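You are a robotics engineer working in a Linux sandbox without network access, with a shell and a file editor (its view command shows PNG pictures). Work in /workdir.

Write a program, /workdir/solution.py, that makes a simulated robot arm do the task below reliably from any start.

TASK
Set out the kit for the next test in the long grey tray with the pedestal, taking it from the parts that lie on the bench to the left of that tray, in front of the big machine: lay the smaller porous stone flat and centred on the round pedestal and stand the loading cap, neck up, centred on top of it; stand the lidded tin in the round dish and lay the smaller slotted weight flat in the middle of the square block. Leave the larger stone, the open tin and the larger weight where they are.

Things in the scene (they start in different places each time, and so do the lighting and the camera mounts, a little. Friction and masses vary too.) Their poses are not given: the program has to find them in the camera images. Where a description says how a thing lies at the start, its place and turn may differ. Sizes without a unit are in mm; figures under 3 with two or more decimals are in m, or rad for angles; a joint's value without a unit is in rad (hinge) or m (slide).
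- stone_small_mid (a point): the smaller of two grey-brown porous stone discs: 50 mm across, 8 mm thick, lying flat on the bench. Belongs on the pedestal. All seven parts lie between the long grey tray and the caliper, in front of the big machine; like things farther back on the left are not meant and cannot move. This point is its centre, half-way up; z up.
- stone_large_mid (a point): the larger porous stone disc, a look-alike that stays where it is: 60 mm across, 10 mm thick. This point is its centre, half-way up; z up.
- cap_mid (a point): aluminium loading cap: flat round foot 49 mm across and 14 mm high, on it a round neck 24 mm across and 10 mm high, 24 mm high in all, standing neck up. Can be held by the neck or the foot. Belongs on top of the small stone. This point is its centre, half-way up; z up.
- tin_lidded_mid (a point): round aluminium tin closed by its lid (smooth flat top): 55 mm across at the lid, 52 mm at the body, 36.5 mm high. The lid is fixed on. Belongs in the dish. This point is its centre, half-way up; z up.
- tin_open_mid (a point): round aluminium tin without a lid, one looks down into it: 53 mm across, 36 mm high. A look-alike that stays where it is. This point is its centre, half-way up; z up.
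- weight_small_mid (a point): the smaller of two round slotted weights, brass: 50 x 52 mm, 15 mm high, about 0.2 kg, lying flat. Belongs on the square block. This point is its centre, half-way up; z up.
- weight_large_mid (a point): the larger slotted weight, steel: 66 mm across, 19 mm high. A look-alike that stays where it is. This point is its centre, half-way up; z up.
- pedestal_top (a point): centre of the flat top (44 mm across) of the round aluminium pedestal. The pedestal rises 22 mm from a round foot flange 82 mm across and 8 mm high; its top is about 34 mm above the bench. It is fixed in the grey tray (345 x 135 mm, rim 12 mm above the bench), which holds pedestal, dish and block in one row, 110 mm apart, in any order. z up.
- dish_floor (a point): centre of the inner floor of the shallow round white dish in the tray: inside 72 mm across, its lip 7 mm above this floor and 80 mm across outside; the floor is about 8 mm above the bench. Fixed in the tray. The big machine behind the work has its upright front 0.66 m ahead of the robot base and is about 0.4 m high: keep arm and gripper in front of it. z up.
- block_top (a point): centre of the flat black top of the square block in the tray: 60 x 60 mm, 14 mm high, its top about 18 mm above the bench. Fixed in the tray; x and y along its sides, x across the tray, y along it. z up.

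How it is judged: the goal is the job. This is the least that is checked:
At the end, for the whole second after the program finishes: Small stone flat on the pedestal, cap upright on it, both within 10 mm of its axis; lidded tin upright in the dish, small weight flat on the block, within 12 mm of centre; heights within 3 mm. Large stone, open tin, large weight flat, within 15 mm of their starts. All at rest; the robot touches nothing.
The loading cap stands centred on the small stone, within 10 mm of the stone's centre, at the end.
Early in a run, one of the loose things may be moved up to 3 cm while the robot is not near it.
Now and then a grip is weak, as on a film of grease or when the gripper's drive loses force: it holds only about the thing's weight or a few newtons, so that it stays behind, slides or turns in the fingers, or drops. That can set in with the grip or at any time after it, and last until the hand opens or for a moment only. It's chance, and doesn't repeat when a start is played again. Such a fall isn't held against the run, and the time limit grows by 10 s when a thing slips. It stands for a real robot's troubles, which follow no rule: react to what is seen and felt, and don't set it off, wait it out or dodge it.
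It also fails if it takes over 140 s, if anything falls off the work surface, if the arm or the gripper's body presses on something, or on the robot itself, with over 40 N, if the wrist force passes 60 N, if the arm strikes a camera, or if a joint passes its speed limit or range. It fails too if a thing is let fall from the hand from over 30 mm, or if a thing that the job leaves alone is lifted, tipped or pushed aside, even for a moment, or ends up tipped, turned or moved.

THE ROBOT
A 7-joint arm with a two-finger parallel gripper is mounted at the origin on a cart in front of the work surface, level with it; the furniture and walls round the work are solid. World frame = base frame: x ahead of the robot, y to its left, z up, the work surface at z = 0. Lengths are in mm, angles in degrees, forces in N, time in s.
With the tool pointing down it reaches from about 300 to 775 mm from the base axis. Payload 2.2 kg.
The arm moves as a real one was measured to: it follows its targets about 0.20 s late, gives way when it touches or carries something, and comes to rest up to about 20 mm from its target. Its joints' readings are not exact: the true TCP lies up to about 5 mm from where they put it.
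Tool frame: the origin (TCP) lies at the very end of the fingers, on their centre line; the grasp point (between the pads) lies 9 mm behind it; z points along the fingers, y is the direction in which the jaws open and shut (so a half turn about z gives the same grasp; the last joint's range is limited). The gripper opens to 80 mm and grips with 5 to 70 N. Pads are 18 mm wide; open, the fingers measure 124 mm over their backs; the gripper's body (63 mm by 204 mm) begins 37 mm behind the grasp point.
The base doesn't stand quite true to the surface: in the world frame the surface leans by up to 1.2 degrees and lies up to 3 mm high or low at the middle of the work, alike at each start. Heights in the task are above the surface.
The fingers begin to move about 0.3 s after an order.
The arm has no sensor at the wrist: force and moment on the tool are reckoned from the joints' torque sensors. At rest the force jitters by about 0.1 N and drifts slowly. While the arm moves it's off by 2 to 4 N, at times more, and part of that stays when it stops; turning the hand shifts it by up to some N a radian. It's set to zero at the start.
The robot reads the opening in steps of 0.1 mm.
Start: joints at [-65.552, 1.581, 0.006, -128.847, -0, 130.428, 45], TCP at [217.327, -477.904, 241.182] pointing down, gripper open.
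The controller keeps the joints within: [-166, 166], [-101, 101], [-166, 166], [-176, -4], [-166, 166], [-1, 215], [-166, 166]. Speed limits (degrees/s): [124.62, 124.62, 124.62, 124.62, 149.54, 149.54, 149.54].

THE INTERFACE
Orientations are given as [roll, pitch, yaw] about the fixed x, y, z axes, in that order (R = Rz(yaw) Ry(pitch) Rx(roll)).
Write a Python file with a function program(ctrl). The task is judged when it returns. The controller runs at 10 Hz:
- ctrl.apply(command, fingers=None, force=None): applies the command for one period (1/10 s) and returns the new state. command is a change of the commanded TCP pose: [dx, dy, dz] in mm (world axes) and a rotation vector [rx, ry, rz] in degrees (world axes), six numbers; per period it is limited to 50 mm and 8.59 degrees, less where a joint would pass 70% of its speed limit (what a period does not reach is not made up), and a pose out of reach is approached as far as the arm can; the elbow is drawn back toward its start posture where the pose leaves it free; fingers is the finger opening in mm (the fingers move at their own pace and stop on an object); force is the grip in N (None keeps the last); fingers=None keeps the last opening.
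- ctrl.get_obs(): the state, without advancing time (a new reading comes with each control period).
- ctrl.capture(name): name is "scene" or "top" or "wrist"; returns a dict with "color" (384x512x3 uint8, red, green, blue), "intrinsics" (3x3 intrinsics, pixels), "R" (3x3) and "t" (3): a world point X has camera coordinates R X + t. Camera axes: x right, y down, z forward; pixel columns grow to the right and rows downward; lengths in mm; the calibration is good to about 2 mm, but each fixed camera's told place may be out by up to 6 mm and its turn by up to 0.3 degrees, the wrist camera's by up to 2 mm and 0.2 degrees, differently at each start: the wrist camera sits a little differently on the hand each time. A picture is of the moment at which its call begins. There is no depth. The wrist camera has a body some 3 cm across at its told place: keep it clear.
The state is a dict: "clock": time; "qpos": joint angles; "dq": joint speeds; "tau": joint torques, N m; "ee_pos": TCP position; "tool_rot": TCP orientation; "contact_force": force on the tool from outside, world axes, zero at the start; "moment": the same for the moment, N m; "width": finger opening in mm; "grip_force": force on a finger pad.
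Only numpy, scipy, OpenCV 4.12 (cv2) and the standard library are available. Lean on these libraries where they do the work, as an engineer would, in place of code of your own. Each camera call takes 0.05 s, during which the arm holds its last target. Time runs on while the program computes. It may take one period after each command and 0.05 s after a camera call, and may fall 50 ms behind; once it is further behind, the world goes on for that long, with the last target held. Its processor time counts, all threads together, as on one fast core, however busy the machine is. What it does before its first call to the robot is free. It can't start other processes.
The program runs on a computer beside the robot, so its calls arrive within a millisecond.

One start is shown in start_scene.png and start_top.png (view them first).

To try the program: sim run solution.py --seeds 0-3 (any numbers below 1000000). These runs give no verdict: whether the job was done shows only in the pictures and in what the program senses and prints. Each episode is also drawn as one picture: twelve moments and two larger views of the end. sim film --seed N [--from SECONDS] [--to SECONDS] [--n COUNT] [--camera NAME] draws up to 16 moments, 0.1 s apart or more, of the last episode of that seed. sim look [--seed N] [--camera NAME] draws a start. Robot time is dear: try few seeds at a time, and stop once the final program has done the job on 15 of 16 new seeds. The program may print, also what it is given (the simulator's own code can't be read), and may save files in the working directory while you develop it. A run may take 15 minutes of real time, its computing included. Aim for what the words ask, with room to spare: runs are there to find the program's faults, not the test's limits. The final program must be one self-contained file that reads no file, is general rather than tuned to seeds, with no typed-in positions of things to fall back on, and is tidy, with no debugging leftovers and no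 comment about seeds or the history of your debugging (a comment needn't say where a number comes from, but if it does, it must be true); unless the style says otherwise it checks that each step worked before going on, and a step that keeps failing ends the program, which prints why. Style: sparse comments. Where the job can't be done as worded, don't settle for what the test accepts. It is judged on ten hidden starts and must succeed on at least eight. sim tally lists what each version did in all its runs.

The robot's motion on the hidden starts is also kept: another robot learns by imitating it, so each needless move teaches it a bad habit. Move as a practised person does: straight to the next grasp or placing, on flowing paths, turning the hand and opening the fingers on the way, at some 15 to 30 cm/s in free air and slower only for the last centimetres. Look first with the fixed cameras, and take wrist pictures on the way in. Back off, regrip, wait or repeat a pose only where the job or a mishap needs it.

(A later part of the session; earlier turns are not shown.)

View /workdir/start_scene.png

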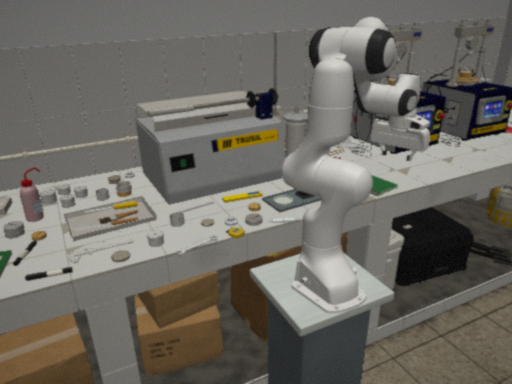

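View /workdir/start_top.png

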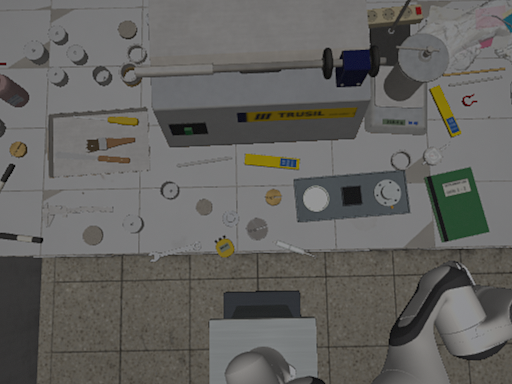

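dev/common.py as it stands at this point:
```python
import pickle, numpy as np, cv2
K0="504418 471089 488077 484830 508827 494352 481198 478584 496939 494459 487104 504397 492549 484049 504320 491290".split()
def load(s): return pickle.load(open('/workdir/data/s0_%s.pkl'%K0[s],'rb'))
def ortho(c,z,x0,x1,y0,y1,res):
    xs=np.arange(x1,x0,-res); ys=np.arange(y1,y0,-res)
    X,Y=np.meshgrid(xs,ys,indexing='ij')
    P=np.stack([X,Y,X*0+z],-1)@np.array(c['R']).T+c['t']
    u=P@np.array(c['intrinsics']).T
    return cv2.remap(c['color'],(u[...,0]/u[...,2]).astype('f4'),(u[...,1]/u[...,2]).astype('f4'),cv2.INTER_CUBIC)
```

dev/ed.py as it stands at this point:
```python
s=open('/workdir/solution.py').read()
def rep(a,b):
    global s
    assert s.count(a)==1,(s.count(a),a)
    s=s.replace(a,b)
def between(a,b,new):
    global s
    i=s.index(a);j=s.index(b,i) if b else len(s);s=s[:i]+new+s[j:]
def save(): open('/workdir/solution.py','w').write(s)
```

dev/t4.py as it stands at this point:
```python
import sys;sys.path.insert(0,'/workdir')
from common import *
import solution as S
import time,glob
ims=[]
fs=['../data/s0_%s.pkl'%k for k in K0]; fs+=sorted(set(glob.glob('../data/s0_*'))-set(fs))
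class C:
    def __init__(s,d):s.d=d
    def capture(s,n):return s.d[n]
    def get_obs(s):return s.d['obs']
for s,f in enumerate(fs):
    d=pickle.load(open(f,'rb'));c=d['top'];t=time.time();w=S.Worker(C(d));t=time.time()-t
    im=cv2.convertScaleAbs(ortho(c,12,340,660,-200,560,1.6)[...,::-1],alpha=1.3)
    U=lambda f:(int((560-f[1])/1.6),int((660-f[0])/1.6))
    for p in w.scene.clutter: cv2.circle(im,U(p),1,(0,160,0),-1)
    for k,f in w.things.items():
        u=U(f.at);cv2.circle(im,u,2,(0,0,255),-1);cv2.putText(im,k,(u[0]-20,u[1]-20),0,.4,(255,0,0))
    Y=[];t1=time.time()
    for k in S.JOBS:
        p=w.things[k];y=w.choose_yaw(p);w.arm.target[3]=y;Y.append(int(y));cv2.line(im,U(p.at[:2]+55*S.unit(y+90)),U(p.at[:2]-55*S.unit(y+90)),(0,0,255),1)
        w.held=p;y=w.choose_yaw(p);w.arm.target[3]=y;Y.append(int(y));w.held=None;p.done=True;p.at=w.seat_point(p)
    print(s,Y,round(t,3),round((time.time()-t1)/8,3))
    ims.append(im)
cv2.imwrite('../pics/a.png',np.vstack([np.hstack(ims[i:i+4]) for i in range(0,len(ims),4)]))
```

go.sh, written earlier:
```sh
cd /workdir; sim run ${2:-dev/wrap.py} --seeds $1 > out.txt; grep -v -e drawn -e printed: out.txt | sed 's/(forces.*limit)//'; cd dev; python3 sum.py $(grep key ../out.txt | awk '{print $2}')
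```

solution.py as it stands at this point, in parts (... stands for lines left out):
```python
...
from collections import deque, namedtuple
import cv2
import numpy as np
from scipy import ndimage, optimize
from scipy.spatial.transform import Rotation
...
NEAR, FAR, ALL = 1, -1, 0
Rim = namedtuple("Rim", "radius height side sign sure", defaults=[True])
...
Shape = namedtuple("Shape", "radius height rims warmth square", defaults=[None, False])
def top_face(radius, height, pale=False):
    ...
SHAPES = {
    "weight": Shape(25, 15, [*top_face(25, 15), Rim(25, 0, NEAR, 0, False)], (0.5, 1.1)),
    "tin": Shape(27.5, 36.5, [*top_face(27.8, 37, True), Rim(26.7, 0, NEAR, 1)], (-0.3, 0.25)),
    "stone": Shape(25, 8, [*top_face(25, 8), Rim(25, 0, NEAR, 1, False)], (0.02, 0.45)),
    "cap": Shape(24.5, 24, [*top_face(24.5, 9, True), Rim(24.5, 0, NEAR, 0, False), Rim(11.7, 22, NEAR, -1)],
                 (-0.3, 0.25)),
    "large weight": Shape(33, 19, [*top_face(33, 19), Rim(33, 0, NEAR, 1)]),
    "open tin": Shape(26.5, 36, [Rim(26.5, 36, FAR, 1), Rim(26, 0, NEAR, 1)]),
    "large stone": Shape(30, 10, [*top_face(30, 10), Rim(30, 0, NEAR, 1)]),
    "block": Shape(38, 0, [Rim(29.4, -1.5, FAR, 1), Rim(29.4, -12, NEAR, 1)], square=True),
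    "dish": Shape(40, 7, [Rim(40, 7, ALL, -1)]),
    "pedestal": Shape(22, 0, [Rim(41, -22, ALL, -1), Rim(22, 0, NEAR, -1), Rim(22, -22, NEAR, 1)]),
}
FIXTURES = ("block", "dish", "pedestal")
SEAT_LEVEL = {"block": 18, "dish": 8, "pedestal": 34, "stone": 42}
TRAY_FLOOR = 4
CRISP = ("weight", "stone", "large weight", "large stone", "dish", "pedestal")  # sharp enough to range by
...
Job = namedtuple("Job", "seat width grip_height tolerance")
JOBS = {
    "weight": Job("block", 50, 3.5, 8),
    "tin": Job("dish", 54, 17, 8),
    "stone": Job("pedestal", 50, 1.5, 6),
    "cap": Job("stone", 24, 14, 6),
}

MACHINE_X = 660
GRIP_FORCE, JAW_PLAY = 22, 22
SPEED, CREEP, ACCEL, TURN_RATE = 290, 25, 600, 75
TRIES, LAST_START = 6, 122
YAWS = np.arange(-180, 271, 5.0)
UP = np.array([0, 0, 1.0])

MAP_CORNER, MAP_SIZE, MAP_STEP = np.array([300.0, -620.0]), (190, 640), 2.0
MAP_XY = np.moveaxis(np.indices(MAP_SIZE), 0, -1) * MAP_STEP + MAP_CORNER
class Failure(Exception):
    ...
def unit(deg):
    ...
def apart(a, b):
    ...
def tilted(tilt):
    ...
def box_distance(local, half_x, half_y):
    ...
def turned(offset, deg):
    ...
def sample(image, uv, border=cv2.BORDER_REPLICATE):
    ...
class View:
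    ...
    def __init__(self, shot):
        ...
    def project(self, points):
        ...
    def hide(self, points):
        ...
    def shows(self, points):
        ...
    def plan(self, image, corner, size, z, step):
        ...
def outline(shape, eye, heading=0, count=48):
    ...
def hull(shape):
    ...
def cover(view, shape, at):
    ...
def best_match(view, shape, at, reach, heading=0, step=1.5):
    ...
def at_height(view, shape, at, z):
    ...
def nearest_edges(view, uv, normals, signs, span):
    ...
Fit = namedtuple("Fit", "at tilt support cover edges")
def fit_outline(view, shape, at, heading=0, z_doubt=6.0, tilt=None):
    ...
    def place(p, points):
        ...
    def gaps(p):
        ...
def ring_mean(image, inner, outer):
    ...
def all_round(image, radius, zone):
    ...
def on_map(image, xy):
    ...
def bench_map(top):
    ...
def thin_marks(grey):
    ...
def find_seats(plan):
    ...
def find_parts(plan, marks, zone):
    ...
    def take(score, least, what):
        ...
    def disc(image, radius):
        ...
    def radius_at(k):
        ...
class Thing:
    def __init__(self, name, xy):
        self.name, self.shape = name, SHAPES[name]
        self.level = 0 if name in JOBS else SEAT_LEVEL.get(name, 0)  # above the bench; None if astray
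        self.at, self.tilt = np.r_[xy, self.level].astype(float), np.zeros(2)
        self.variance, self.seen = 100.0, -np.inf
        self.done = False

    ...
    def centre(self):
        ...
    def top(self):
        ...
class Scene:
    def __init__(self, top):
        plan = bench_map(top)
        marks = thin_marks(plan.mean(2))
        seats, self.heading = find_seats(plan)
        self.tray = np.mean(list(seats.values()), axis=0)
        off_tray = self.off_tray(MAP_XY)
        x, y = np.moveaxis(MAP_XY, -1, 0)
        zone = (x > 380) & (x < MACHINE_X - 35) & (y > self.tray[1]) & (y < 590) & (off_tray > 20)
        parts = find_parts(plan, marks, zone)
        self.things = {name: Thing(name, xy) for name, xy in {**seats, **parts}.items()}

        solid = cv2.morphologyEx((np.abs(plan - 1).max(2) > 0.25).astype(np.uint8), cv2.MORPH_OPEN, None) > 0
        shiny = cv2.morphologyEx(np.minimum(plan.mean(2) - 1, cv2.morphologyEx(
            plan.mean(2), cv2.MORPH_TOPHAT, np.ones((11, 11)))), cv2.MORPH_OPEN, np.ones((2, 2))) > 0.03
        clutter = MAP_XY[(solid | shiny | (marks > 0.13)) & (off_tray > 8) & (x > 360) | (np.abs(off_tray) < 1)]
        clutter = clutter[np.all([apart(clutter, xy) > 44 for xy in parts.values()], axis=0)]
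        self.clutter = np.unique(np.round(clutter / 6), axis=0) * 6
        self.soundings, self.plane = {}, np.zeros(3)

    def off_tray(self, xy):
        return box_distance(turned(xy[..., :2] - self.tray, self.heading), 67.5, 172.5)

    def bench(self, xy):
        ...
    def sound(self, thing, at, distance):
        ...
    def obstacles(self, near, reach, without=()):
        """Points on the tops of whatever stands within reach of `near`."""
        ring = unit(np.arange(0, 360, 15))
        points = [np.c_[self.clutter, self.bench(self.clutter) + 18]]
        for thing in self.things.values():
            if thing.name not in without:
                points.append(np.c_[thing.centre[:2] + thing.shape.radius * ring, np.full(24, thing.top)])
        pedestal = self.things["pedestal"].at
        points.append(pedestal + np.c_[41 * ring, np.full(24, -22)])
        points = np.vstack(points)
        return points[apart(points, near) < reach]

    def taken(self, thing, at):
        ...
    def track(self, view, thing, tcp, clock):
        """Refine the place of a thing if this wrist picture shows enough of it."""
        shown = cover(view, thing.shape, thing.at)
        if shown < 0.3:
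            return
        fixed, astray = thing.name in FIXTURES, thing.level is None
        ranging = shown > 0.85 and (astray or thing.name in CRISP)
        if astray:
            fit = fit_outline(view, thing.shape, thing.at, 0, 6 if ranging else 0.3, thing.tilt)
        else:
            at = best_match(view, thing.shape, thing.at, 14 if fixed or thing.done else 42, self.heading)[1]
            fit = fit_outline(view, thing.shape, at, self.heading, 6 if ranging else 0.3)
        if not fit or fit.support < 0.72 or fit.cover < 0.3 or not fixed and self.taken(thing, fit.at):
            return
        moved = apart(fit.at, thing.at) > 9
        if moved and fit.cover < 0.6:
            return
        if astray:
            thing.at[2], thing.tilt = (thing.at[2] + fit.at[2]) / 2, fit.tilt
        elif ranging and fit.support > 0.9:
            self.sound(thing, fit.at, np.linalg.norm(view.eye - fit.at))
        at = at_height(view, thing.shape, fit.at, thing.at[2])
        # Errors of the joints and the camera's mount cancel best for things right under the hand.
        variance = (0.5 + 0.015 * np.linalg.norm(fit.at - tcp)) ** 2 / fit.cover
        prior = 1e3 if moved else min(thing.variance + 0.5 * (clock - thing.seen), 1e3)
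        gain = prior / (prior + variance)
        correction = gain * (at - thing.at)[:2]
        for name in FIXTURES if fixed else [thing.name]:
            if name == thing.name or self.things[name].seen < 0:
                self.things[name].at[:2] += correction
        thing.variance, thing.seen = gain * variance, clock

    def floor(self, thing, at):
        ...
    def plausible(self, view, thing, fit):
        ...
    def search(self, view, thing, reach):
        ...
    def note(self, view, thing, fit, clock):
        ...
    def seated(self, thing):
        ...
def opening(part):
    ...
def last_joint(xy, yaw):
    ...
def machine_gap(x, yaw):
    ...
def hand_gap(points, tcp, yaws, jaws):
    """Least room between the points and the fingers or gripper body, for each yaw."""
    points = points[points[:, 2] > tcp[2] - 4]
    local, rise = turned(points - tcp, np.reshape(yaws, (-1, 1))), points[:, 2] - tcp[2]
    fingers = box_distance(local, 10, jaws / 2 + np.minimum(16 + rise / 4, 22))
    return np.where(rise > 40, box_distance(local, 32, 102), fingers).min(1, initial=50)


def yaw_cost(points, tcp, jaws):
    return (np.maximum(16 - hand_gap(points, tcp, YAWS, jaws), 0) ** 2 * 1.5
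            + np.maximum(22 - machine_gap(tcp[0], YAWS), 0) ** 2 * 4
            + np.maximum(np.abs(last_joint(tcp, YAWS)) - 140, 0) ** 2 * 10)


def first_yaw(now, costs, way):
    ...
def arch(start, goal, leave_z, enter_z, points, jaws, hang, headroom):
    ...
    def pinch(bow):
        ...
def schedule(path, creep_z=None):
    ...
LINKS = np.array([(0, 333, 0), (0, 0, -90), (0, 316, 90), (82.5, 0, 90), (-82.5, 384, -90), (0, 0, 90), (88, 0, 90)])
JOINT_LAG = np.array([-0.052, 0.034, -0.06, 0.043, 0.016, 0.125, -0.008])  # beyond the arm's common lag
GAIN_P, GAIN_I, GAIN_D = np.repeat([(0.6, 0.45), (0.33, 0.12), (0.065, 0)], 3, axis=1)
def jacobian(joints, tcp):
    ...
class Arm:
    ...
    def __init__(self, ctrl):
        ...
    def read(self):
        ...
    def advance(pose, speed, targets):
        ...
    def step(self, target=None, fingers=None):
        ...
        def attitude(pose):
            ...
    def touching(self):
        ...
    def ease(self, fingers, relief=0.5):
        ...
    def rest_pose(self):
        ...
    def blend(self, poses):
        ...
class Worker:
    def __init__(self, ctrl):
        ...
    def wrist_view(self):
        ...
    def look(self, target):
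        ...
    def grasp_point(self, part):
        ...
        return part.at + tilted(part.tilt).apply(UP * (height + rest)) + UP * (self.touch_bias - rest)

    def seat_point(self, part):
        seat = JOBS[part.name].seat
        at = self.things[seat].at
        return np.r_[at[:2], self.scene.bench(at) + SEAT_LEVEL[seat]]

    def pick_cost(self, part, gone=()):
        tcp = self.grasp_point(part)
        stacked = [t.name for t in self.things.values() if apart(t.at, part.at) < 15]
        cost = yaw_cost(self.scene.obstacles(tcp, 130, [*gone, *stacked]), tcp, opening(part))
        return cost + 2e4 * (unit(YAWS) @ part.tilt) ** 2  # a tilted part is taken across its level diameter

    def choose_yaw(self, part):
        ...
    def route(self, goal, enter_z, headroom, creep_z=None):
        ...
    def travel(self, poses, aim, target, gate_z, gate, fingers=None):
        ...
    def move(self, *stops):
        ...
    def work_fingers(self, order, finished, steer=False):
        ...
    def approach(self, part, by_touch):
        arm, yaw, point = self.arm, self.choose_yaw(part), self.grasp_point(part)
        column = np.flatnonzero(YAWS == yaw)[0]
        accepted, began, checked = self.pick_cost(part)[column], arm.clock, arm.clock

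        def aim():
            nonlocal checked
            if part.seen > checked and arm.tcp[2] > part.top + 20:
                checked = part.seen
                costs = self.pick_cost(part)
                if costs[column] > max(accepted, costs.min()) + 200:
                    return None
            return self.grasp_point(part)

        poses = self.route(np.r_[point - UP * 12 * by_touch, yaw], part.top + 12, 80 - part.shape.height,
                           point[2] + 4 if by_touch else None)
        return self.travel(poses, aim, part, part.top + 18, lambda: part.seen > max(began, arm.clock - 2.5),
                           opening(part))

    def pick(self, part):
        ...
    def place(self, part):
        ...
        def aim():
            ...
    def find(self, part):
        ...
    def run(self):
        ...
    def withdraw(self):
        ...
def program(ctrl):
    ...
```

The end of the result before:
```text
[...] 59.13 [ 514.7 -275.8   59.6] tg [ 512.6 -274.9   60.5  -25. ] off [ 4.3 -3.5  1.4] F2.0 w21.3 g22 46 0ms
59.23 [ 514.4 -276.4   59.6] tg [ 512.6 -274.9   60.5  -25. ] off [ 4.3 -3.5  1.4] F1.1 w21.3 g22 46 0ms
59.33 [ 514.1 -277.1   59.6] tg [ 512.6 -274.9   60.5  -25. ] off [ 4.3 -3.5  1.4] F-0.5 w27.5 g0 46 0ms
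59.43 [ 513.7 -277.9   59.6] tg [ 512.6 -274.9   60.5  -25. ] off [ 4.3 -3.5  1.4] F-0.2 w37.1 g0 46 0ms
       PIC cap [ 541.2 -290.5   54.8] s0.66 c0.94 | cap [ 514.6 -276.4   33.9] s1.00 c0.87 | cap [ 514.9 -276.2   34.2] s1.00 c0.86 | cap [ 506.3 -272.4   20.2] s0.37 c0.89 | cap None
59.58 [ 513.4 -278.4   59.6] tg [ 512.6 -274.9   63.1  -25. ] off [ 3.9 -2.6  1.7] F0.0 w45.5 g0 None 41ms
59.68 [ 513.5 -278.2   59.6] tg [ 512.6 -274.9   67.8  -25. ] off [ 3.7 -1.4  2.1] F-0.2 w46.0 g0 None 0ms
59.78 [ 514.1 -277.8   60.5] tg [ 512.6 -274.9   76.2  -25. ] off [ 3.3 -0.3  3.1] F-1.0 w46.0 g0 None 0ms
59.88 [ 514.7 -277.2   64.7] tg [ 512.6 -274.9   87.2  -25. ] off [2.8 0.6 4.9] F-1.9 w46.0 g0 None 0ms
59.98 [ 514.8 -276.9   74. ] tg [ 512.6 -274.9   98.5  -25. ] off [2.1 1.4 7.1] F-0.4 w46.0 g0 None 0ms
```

```bash
cd /workdir/dev; export OMP_NUM_THREADS=1; ls ../old; cat wrap.py; cat > t10.py <<'E'
import sys;sys.path.insert(0,'/workdir')
from common import *
import solution as S,glob
np.set_printoptions(precision=0,suppress=True,linewidth=220)
seen=set()
for f in sorted(glob.glob('../data/r_*')+glob.glob('../old/**/r_*',recursive=True)):
    log,pics=pickle.load(open(f,'rb'))
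    sc=S.Scene(S.View(pics[0]))
    if 'things' not in log[30]: continue
    first={}
    for o in log:
        h=o.get('held')
        if h and h not in first: first[h]=o['things'][h][:2]
    k3=next(o for o in log if o['clock']>2.5)['things']
    fx=np.mean([k3[n][:2]-sc.things[n].at[:2] for n in S.FIXTURES],0)
    fe=np.mean([log[-1]['things'][n][:2]-sc.things[n].at[:2] for n in S.FIXTURES],0)
    print(f[-14:],'fix@2.5',fx,'end',fe,' '.join('%s %s'%(n,v-sc.things[n].at[:2]) for n,v in first.items()),' '.join('%s'%(log[-1]['things'][n][:2]-sc.things[n].at[:2]) for n in('large stone','large weight','open tin')))
E
python3 t10.py
```

```text
r_471089.pkl
r_478584.pkl
r_481198.pkl
r_484830.pkl
r_488077.pkl
r_494352.pkl
r_496939.pkl
r_504418.pkl
r_508827.pkl
import pickle, time, numpy as np, traceback
NS={}
exec(compile(open('/workdir/solution.py').read(),'solution.py','exec'),NS)
class Proxy:
    def __init__(s,c): s.c=c; s.log=[]; s.pics=[]; s.w=None; s.t=time.process_time()
    def get_obs(s): return s.c.get_obs()
    def apply(s,cmd,fingers=None,force=None):
        cpu=time.process_time()-s.t
        o=s.c.apply(cmd,fingers,force); d=dict(o); d.update(cmd=np.array(cmd),f=fingers,cpu=cpu)
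        if s.w is not None and hasattr(s.w,'held'):
            d.update(target=s.w.arm.target.copy(),command=s.w.arm.command.copy(),offset=s.w.arm.offset.copy(),held=s.w.held and s.w.held.name,grasp=s.w.grasp.copy(),plane=s.w.scene.plane.copy(),bias=s.w.touch_bias,things={k:t.at.copy() for k,t in s.w.things.items()})
        s.log.append(d); s.t=time.process_time(); return o
    def capture(s,n):
        c=s.c.capture(n); d=dict(c); d.update(name=n,k=len(s.log)-1,fits=[]); s.pics.append(d); return c
def program(ctrl):
    p=Proxy(ctrl); W=NS['Worker']; init=W.__init__
    def i2(self,c): p.w=self; init(self,c)
    W.__init__=i2
    fo=NS['fit_outline']
    def f2(view,shape,at,*a,**k):
        f=fo(view,shape,at,*a,**k)
        p.pics[-1]['fits'].append(([n for n,s in NS['SHAPES'].items() if s is shape][0],np.array(at),f and tuple(f))); return f
    NS['fit_outline']=f2
    if 'HOOK' in globals(): HOOK(p,NS)
    try: NS['program'](p)
    except Exception: print(traceback.format_exc())
    p.capture('wrist'); p.capture('top')
    k='%d'%(abs(p.pics[0]['t'][1])*1000)
    pickle.dump((p.log,p.pics),open('/workdir/data/r_%s.pkl'%k,'wb')); print('key',k)
a/r_487104.pkl fix@2.5 [ 0. -5.] end [ 3. -5.] weight [ 3. -0.] tin [-5. -1.] stone [2. 2.] cap [2. 1.] [2. 3.] [ 3. -2.] [3. 1.]
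a/r_494459.pkl fix@2.5 [-1. -4.] end [-2. -6.] weight [-5. -3.] tin [-6. -7.] [-2. -2.] [-6. -3.] [-2. -3.]
a/r_504397.pkl fix@2.5 [ 4. -3.] end [12. -6.] weight [14. -2.] tin [12.  1.] stone [ 21. -23.] cap [15.  1.] [9. 1.] [14.  1.] [0. 0.]
d/r_471089.pkl fix@2.5 [ 7. -8.] end [ 6. -9.] weight [ 5. -5.] tin [ 2. -7.] stone [ -5. -25.] cap [ 3. -6.] [ 6. -9.] [ 5. -6.] [ 6. -6.]
d/r_478584.pkl fix@2.5 [-4. -6.] end [ 2. -3.] weight [25. 10.] tin [2. 1.] stone [3. 6.] cap [0. 1.] [5. 6.] [4. 4.] [6. 6.]
d/r_481198.pkl fix@2.5 [ 0. -3.] end [ 2. -2.] weight [4. 2.] tin [1. 0.] stone [-13.  -5.] cap [4. 1.] [4. 1.] [ 3. -1.] [ 3. -1.]
d/r_484830.pkl fix@2.5 [-1.  1.] end [3. 0.] weight [0. 6.] tin [2. 2.] stone [-16.   6.] cap [4. 4.] [3. 6.] [4. 6.] [6. 4.]
d/r_488077.pkl fix@2.5 [-2. -7.] end [ 0. -8.] weight [-0. -5.] tin [ 5. 23.] stone [1. 1.] cap [ 0. -1.] [ 3. -1.] [-0. -3.] [ 0. -3.]
d/r_494352.pkl fix@2.5 [ 1. -6.] end [ 4. -4.] weight [ 3. -1.] tin [-1. -1.] stone [ 4. -1.] cap [ 20. -14.] [5. 0.] [0. 0.] [0. 0.]
d/r_496939.pkl fix@2.5 [1. 4.] end [2. 2.] weight [1. 6.] tin [-1.  7.] stone [17. 11.] cap [2. 5.] [3. 7.] [-1.  6.] [1. 7.]
d/r_504418.pkl fix@2.5 [ 1. -4.] end [ 3. -4.] weight [-0. -2.] tin [-1. -2.] stone [2. 0.] cap [12. 10.] [ 1. -2.] [-1. -2.] [-0. -3.]
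d/r_508827.pkl fix@2.5 [ 8. -5.] end [ 9. -9.] weight [ 6. -6.] tin [ 7. -5.] stone [-1. 11.] cap [ 7. -4.] [0. 0.] [ 7. -3.] [0. 0.]
```

```bash
cd /workdir/dev; export OMP_NUM_THREADS=1; cp ../solution.py ../old/solution_v5.py; cat > e.py <<'E'
from ed import *
rep('''        self.at, self.tilt = np.r_[xy, self.level].astype(float), np.zeros(2)
''','''        self.surveyed, self.at, self.tilt = xy, np.r_[xy, self.level].astype(float), np.zeros(2)
''')
rep('''        self.tray = np.mean(list(seats.values()), axis=0)
''','''        self.tray, self.drift = np.mean(list(seats.values()), axis=0), np.zeros(2)
''')
rep('''turned(xy[..., :2] - self.tray, self.heading)''','''turned(xy[..., :2] - self.tray - self.drift, self.heading)''')
rep('''        points = [np.c_[self.clutter, self.bench(self.clutter) + 18]]''','''        points = [np.c_[self.clutter + self.drift, self.bench(self.clutter) + 18]]''')
rep('''        correction = gain * (at - thing.at)[:2]
        for name in FIXTURES if fixed else [thing.name]:
            if name == thing.name or self.things[name].seen < 0:
                self.things[name].at[:2] += correction
        thing.variance, thing.seen = gain * variance, clock
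''','''        thing.at[:2] += gain * (at - thing.at)[:2]
        thing.variance, thing.seen = gain * variance, clock
        self.realign()

    def realign(self):
        """Correct what only the top camera has seen by that camera's error on the rest."""
        errors = [t.at[:2] - t.surveyed for t in self.things.values()
                  if t.seen > 0 and t.name not in JOBS and apart(t.at, t.surveyed) < 20]
        if errors:
            self.drift = np.median(errors, axis=0)
        for thing in self.things.values():
            if thing.seen < 0:
                thing.at[:2] = thing.surveyed + self.drift
''')
rep('''def yaw_cost(points, tcp, jaws):''','''def yaw_cost(points, tcp, jaws, machine_margin=22):''')
rep('''np.maximum(22 - machine_gap(tcp[0], YAWS), 0)''','''np.maximum(machine_margin - machine_gap(tcp[0], YAWS), 0)''')
rep('''    def pick_cost(self, part, gone=()):''','''    def pick_cost(self, part, gone=(), **margin):''')
rep('''[*gone, *stacked]), tcp, opening(part))''','''[*gone, *stacked]), tcp, opening(part), **margin)''')
rep('''        accepted, began, checked = self.pick_cost(part)[column], arm.clock, arm.clock
''','''        accepted, began, checked = self.pick_cost(part, machine_margin=11)[column], arm.clock, arm.clock
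''')
rep('''                costs = self.pick_cost(part)
''','''                costs = self.pick_cost(part, machine_margin=11)  # its place is now known better
''')
save()
E
python3 e.py; cd ..; python3 -m pyflakes solution.py 2>&1 | head; awk 'length>120' solution.py; grep -n ' $' solution.py; cat dev/sum.py; cd dev; python3 t4.py 2>&1 | tail -40
```

```text
import sys;sys.path.insert(0,'/workdir')
from common import *
import solution as S
np.set_printoptions(precision=1,suppress=True,linewidth=220)
for key in sys.argv[1:]:
    log,pics=pickle.load(open('/workdir/data/r_%s.pkl'%key,'rb'))
    print(key,'bias %.1f'%log[-1]['bias'],'plane',log[-1]['plane']*[1,1e3,1e3],'maxcpu %.0f'%(1e3*max(o['cpu'] for o in log[1:])),'machine gap %.0f'%min(S.machine_gap(o['ee_pos'][0],o['tool_rot'][2]) for o in log))
    for k in range(1,len(log)):
        a,b=log[k-1],log[k]
        if a['held']!=b['held']:
            F=max(o['contact_force'][2] for o in log[max(k-12,0):k])
            if b['held']:print('   %.1f grasp %s w%.1f yaw %.0f'%(a['clock'],b['held'],a['width'],a['target'][3]),b['grasp'],'err',a['ee_pos']-a['target'][:3],'F%.0f'%F,end='')
            else:
                F=max(o['contact_force'][2] for o in log[k-3:k+4]);print('   | %.1f off'%a['clock'],a['grasp'],'err',a['ee_pos']-a['target'][:3],'F%.0f'%F,'yaw %.0f'%a['target'][3])
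    T=np.array([o['target'][:3] for o in log]);hold=np.linalg.norm(np.diff(T,axis=0),axis=1)<.3
    print('   pauses',[(round(log[s[0].start]['clock'],1),s[0].stop-s[0].start) for s in S.ndimage.find_objects(S.ndimage.label(hold)[0])])
    first=log[0]['things'];o=[]
    for n in first:
        if n in S.FIXTURES: continue
        last=[l['things'][n] for l in log]
        k=next((i for i,l in enumerate(log) if l['held']==n),len(log)-1)
        o.append('%s %.0f'%(n,S.apart(last[k-1],first[n])))
    print('   moved',', '.join(o))
    sup={}
    for p in pics:
        for n,a,f in p['fits'][:4]:
            if f and f[3]>.6: sup.setdefault(n,[]).append(f[2])
    print('   support',', '.join('%s %.2f/%.2f'%(n,np.median(v),np.percentile(v,15)) for n,v in sup.items()))
0 [110, 125, 200, 165, 200, 155, 155, 155] 0.283 0.003
1 [-35, -35, -35, -15, -15, -15, -15, -15] 0.181 0.003
2 [155, 135, 140, 140, 175, 150, 170, 150] 0.18 0.002
3 [45, 140, 145, 145, 145, 145, 150, 145] 0.203 0.003
4 [55, 145, 145, 145, 165, 165, 165, 165] 0.168 0.002
5 [-60, -75, -75, -75, -75, -65, -65, -65] 0.173 0.002
6 [-40, -40, -10, -20, -20, -20, -20, -20] 0.16 0.002
7 [-25, -40, -35, -25, -25, -25, -25, -25] 0.167 0.004
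8 [-25, -25, -5, 25, 25, 25, 25, 25] 0.164 0.003
9 [100, 145, 155, 155, 180, 165, 165, 165] 0.17 0.002
10 [-65, -55, -35, -35, -35, -35, -35, -35] 0.168 0.003
11 [-35, -45, -45, -45, -45, -45, -45, -45] 0.169 0.003
12 [155, 155, 155, 145, 145, 145, 145, 145] 0.164 0.002
13 [130, 130, 150, 150, 150, 165, 165, 165] 0.161 0.002
14 [-30, -25, -25, -25, -25, -25, -25, -25] 0.168 0.002
15 [-40, -55, -50, -50, -50, -50, -50, -50] 0.163 0.003
16 [155, 155, 155, 155, 155, 150, 150, 150] 0.167 0.002
17 [110, 140, 150, 150, 155, 155, 155, 155] 0.179 0.002
18 [140, 140, 145, 145, 160, 160, 165, 160] 0.174 0.003
19 [-40, -40, 5, 5, 5, 5, 5, 5] 0.169 0.003
20 [150, 150, 160, 140, 140, 140, 140, 140] 0.168 0.002
21 [-50, -50, -50, -50, -50, -50, -50, -50] 0.168 0.002
22 [-35, -35, -35, -35, -35, -35, -35, -35] 0.169 0.003
23 [-15, -30, -30, -30, -30, -30, -30, -30] 0.166 0.002
24 [-25, -50, -30, -30, -30, -30, -30, -30] 0.161 0.002
25 [40, 40, 40, 40, 40, 40, 40, 40] 0.167 0.003
26 [-40, -35, -35, -35, -35, -35, -35, -35] 0.163 0.002
27 [-35, -40, -40, -40, -40, -40, -40, -40] 0.163 0.003
28 [135, 135, 135, 140, 160, 160, 160, 160] 0.161 0.002
29 [-35, -55, -55, -65, -65, -45, -45, -45] 0.167 0.002
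30 [-35, -35, 10, 10, 10, 10, 10, 10] 0.167 0.003
31 [155, 135, 150, 150, 150, 145, 145, 145] 0.165 0.003
```

```bash
cd /workdir/dev; export OMP_NUM_THREADS=1; cat > e.py <<'E'
from ed import *
rep('MACHINE_X = 660\n','MACHINE_X, MACHINE_MARGIN = 660, 22\n')
rep('machine_margin=22):','machine_margin=MACHINE_MARGIN):')
rep('gone=(), **margin):','gone=(), machine_margin=MACHINE_MARGIN):')
rep('opening(part), **margin)','opening(part), machine_margin)')
rep('''        accepted, began, checked = self.pick_cost(part, machine_margin=11)[column], arm.clock, arm.clock
''','''        margin = MACHINE_MARGIN / 2  # enough once the wrist camera has seen the part
        accepted, began, checked = self.pick_cost(part, (), margin)[column], arm.clock, arm.clock
''')
rep('''self.pick_cost(part, machine_margin=11)  # its place is now known better''','''self.pick_cost(part, (), margin)''')
save()
E
python3 e.py; cd ..; awk 'length>120' solution.py; sim run solution.py --seeds 100-103 | tee final1.txt
```

```text
seed 100: ran (67.13 s, 4.03 s of it while the program computed)
  peaks (forces smoothed over 0.04 s; joint_speed as a share of its limit): {'wrist_N': 17.23, 'joint_speed': 0.31}
  printed:
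    10.6 s, weight: in place, 6.7 mm from the centre of its seat
    18.2 s, tin: in place, 0.6 mm from the centre of its seat
    23.4 s, stone: the grip gave way, 655.6 mm from the centre of its seat
    29.3 s, stone: in place, 4.7 mm from the centre of its seat
    38.1 s, cap: it does not sit right, 1.1 mm from the centre of its seat
    44.4 s, cap: it was not where expected, 3.1 mm from the centre of its seat
    51.4 s, cap: it was not where expected, 3.1 mm from the centre of its seat
    58.5 s, cap: it was not where expected, 3.1 mm from the centre of its seat
    Stopped: the cap is nowhere in sight, or no longer lies the right way up.
seed 101: ran (37.13 s, 0.13 s of it while the program computed)
  peaks (forces smoothed over 0.04 s; joint_speed as a share of its limit): {'wrist_N': 10.01, 'joint_speed': 0.62}
  printed:
    10.3 s, weight: in place, 0.9 mm from the centre of its seat
    18.6 s, tin: in place, 1.5 mm from the centre of its seat
    26.4 s, stone: in place, 2.3 mm from the centre of its seat
    34.7 s, cap: in place, 0.6 mm from the centre of its seat
    The kit is set out.
seed 102: ran (36.42 s, 0.12 s of it while the program computed)
  peaks (forces smoothed over 0.04 s; joint_speed as a share of its limit): {'wrist_N': 8.81, 'joint_speed': 0.31}
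  printed:
    9.3 s, weight: in place, 1.3 mm from the centre of its seat
    18.6 s, tin: in place, 1.3 mm from the centre of its seat
    27.2 s, stone: in place, 1.0 mm from the centre of its seat
    34.0 s, cap: in place, 1.4 mm from the centre of its seat
    The kit is set out.
seed 103: ran (35.68 s, 0.13 s of it while the program computed)
  peaks (forces smoothed over 0.04 s; joint_speed as a share of its limit): {'wrist_N': 10.78, 'joint_speed': 0.36}
  printed:
    10.2 s, weight: in place, 2.0 mm from the centre of its seat
    17.1 s, tin: in place, 3.1 mm from the centre of its seat
    27.0 s, stone: in place, 1.8 mm from the centre of its seat
    33.3 s, cap: in place, 1.4 mm from the centre of its seat
    The kit is set out.
seed 100 drawn, picture: /workdir/pics/film_60_100.png
seed 101 drawn, picture: /workdir/pics/film_60_101.png
seed 102 drawn, picture: /workdir/pics/film_60_102.png
seed 103 drawn, picture: /workdir/pics/film_60_103.png
4 run
```

View /workdir/pics/film_60_100.png

```bash
cd /workdir; sim film --seed 100 --from 28 --to 39 --n 12 --camera wrist
```

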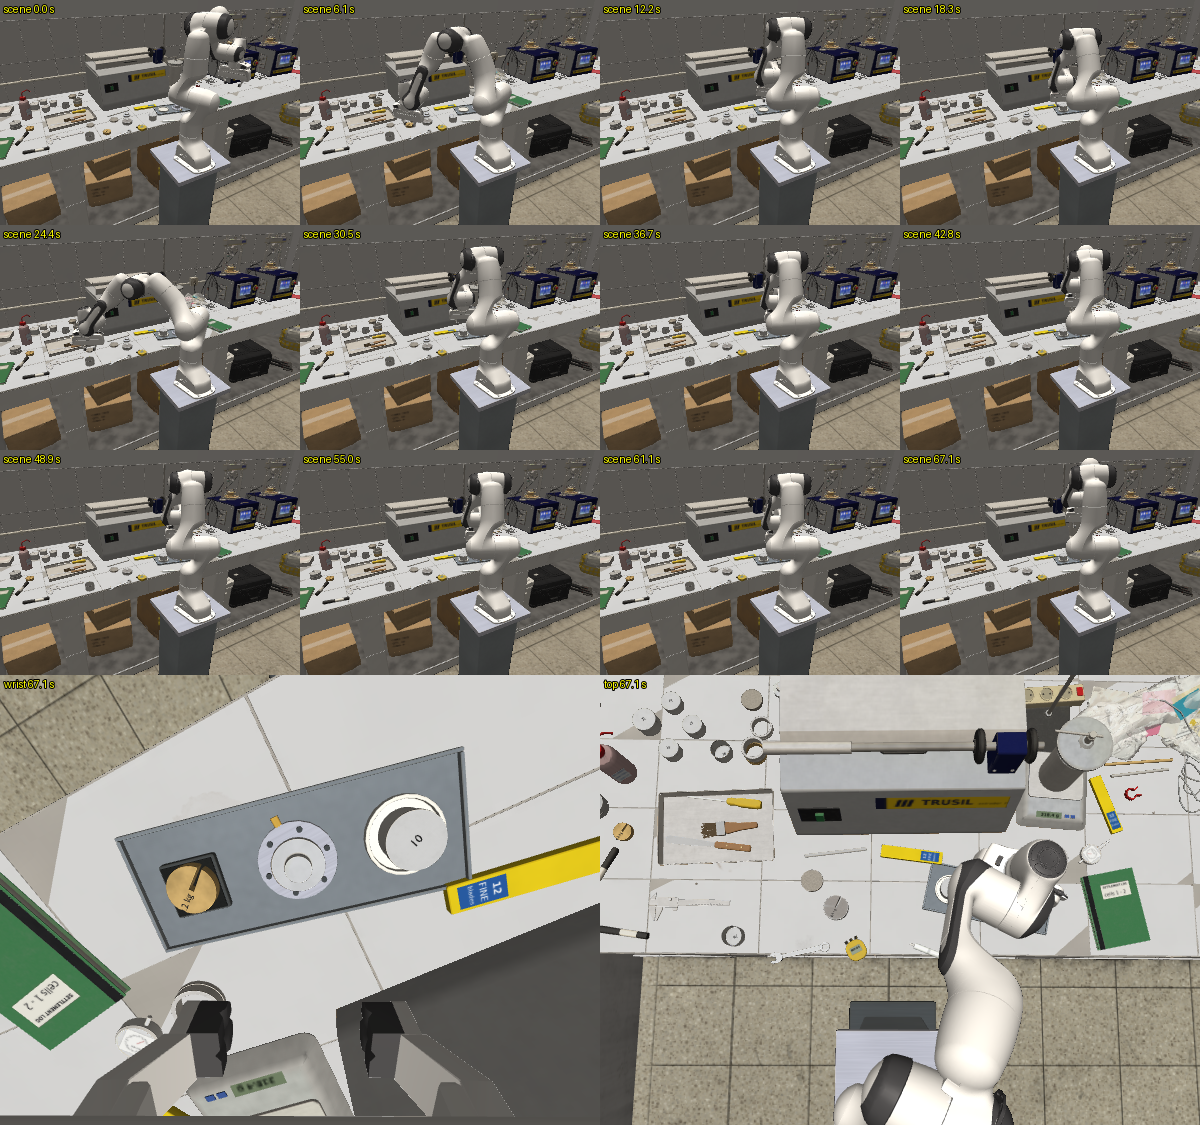

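```text
picture: /workdir/pics/part_1_100.png
```

View /workdir/pics/part_1_100.png

```bash
cd /workdir/dev; export OMP_NUM_THREADS=1; bash go.sh 100
```

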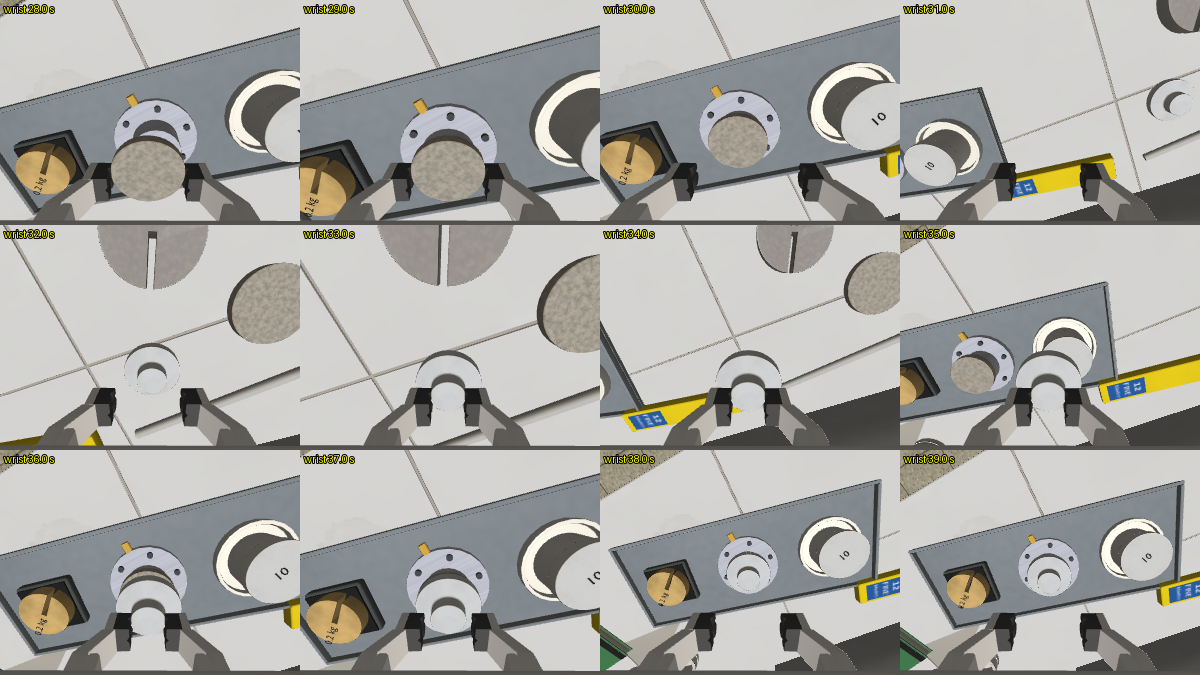

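```text
seed 100: ran (61.27 s, 3.12 s of it while the program computed)
  peaks : {'wrist_N': 8.28, 'joint_speed': 0.33}
    10.6 s, weight: in place, 6.6 mm from the centre of its seat
    15.2 s, tin: the grip gave way, 172.1 mm from the centre of its seat
    16.6 s, tin: the grip gave way, 172.3 mm from the centre of its seat
    20.9 s, tin: in place, 1.1 mm from the centre of its seat
    30.3 s, stone: in place, 4.3 mm from the centre of its seat
    39.1 s, cap: it does not sit right, 1.1 mm from the centre of its seat
    45.4 s, cap: it was not where expected, 3.2 mm from the centre of its seat
    52.4 s, cap: it was not where expected, 3.2 mm from the centre of its seat
    Stopped: the cap is nowhere in sight, or no longer lies the right way up.
    key 493525
1 run
493525 bias 3.7 plane [0. 0. 0.] maxcpu 584 machine gap 13
   5.3 grasp weight w48.7 yaw 130 [-1.1 -0.4  4.4] err [ 0.4  0.3 -0.6] F4   | 10.2 off [-1.4 -0.7  2.7] err [-0.2  0.4  4.7] F3 yaw 130
   14.7 grasp tin w51.8 yaw 155 [ 0.3 -0.2 20.4] err [-0.1 -0.8  0.4] F2   | 14.8 off [ 0.3 -0.2 20.4] err [-0.1 -0.5 -2.1] F2 yaw 155
   16.1 grasp tin w51.9 yaw 155 [ 0.4 -0.3 19.9] err [ 1.1  0.  -0.1] F2   | 16.2 off [ 0.4 -0.3 19.9] err [ 1.   0.2 -2.6] F2 yaw 155
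   17.4 grasp tin w51.9 yaw 155 [-0.8 -0.3 19.2] err [-0.1  0.  -0.8] F2   | 20.4 off [-1.2 -0.4 19.2] err [ 0.4 -1.4  8.1] F7 yaw 155
   25.3 grasp stone w48.9 yaw 155 [ 2.7 -0.4  6.1] err [1.8 0.6 1.2] F19   | 29.9 off [ 3.3 -0.7  4. ] err [0.5 0.4 5.5] F5 yaw 155
   34.0 grasp cap w22.7 yaw 160 [ 1.  -0.2 17.9] err [1.5 0.3 0.1] F2   | 37.5 off [ 0.9 -0.3 17.9] err [-0.3 -0.   3.8] F8 yaw 155
   pauses [(4.6, 7), (10.3, 3), (12.8, 2), (13.8, 8), (14.9, 3), (15.3, 7), (16.3, 11), (20.6, 4), (24.7, 6), (30.0, 3), (32.6, 1), (33.2, 8), (37.6, 3), (39.0, 1), (40.1, 11), (42.2, 2), (47.0, 11), (49.2, 2), (54.0, 11), (56.2, 2)]
   moved weight 13, stone 16, large stone 14, large weight 15, cap 12, tin 22, open tin 8
   support tin 1.00/0.67, pedestal 0.65/0.44, dish 0.70/0.65, large stone 0.63/0.54, large weight 0.58/0.53, cap 1.00/0.97, weight 0.97/0.80, stone 0.89/0.71
```

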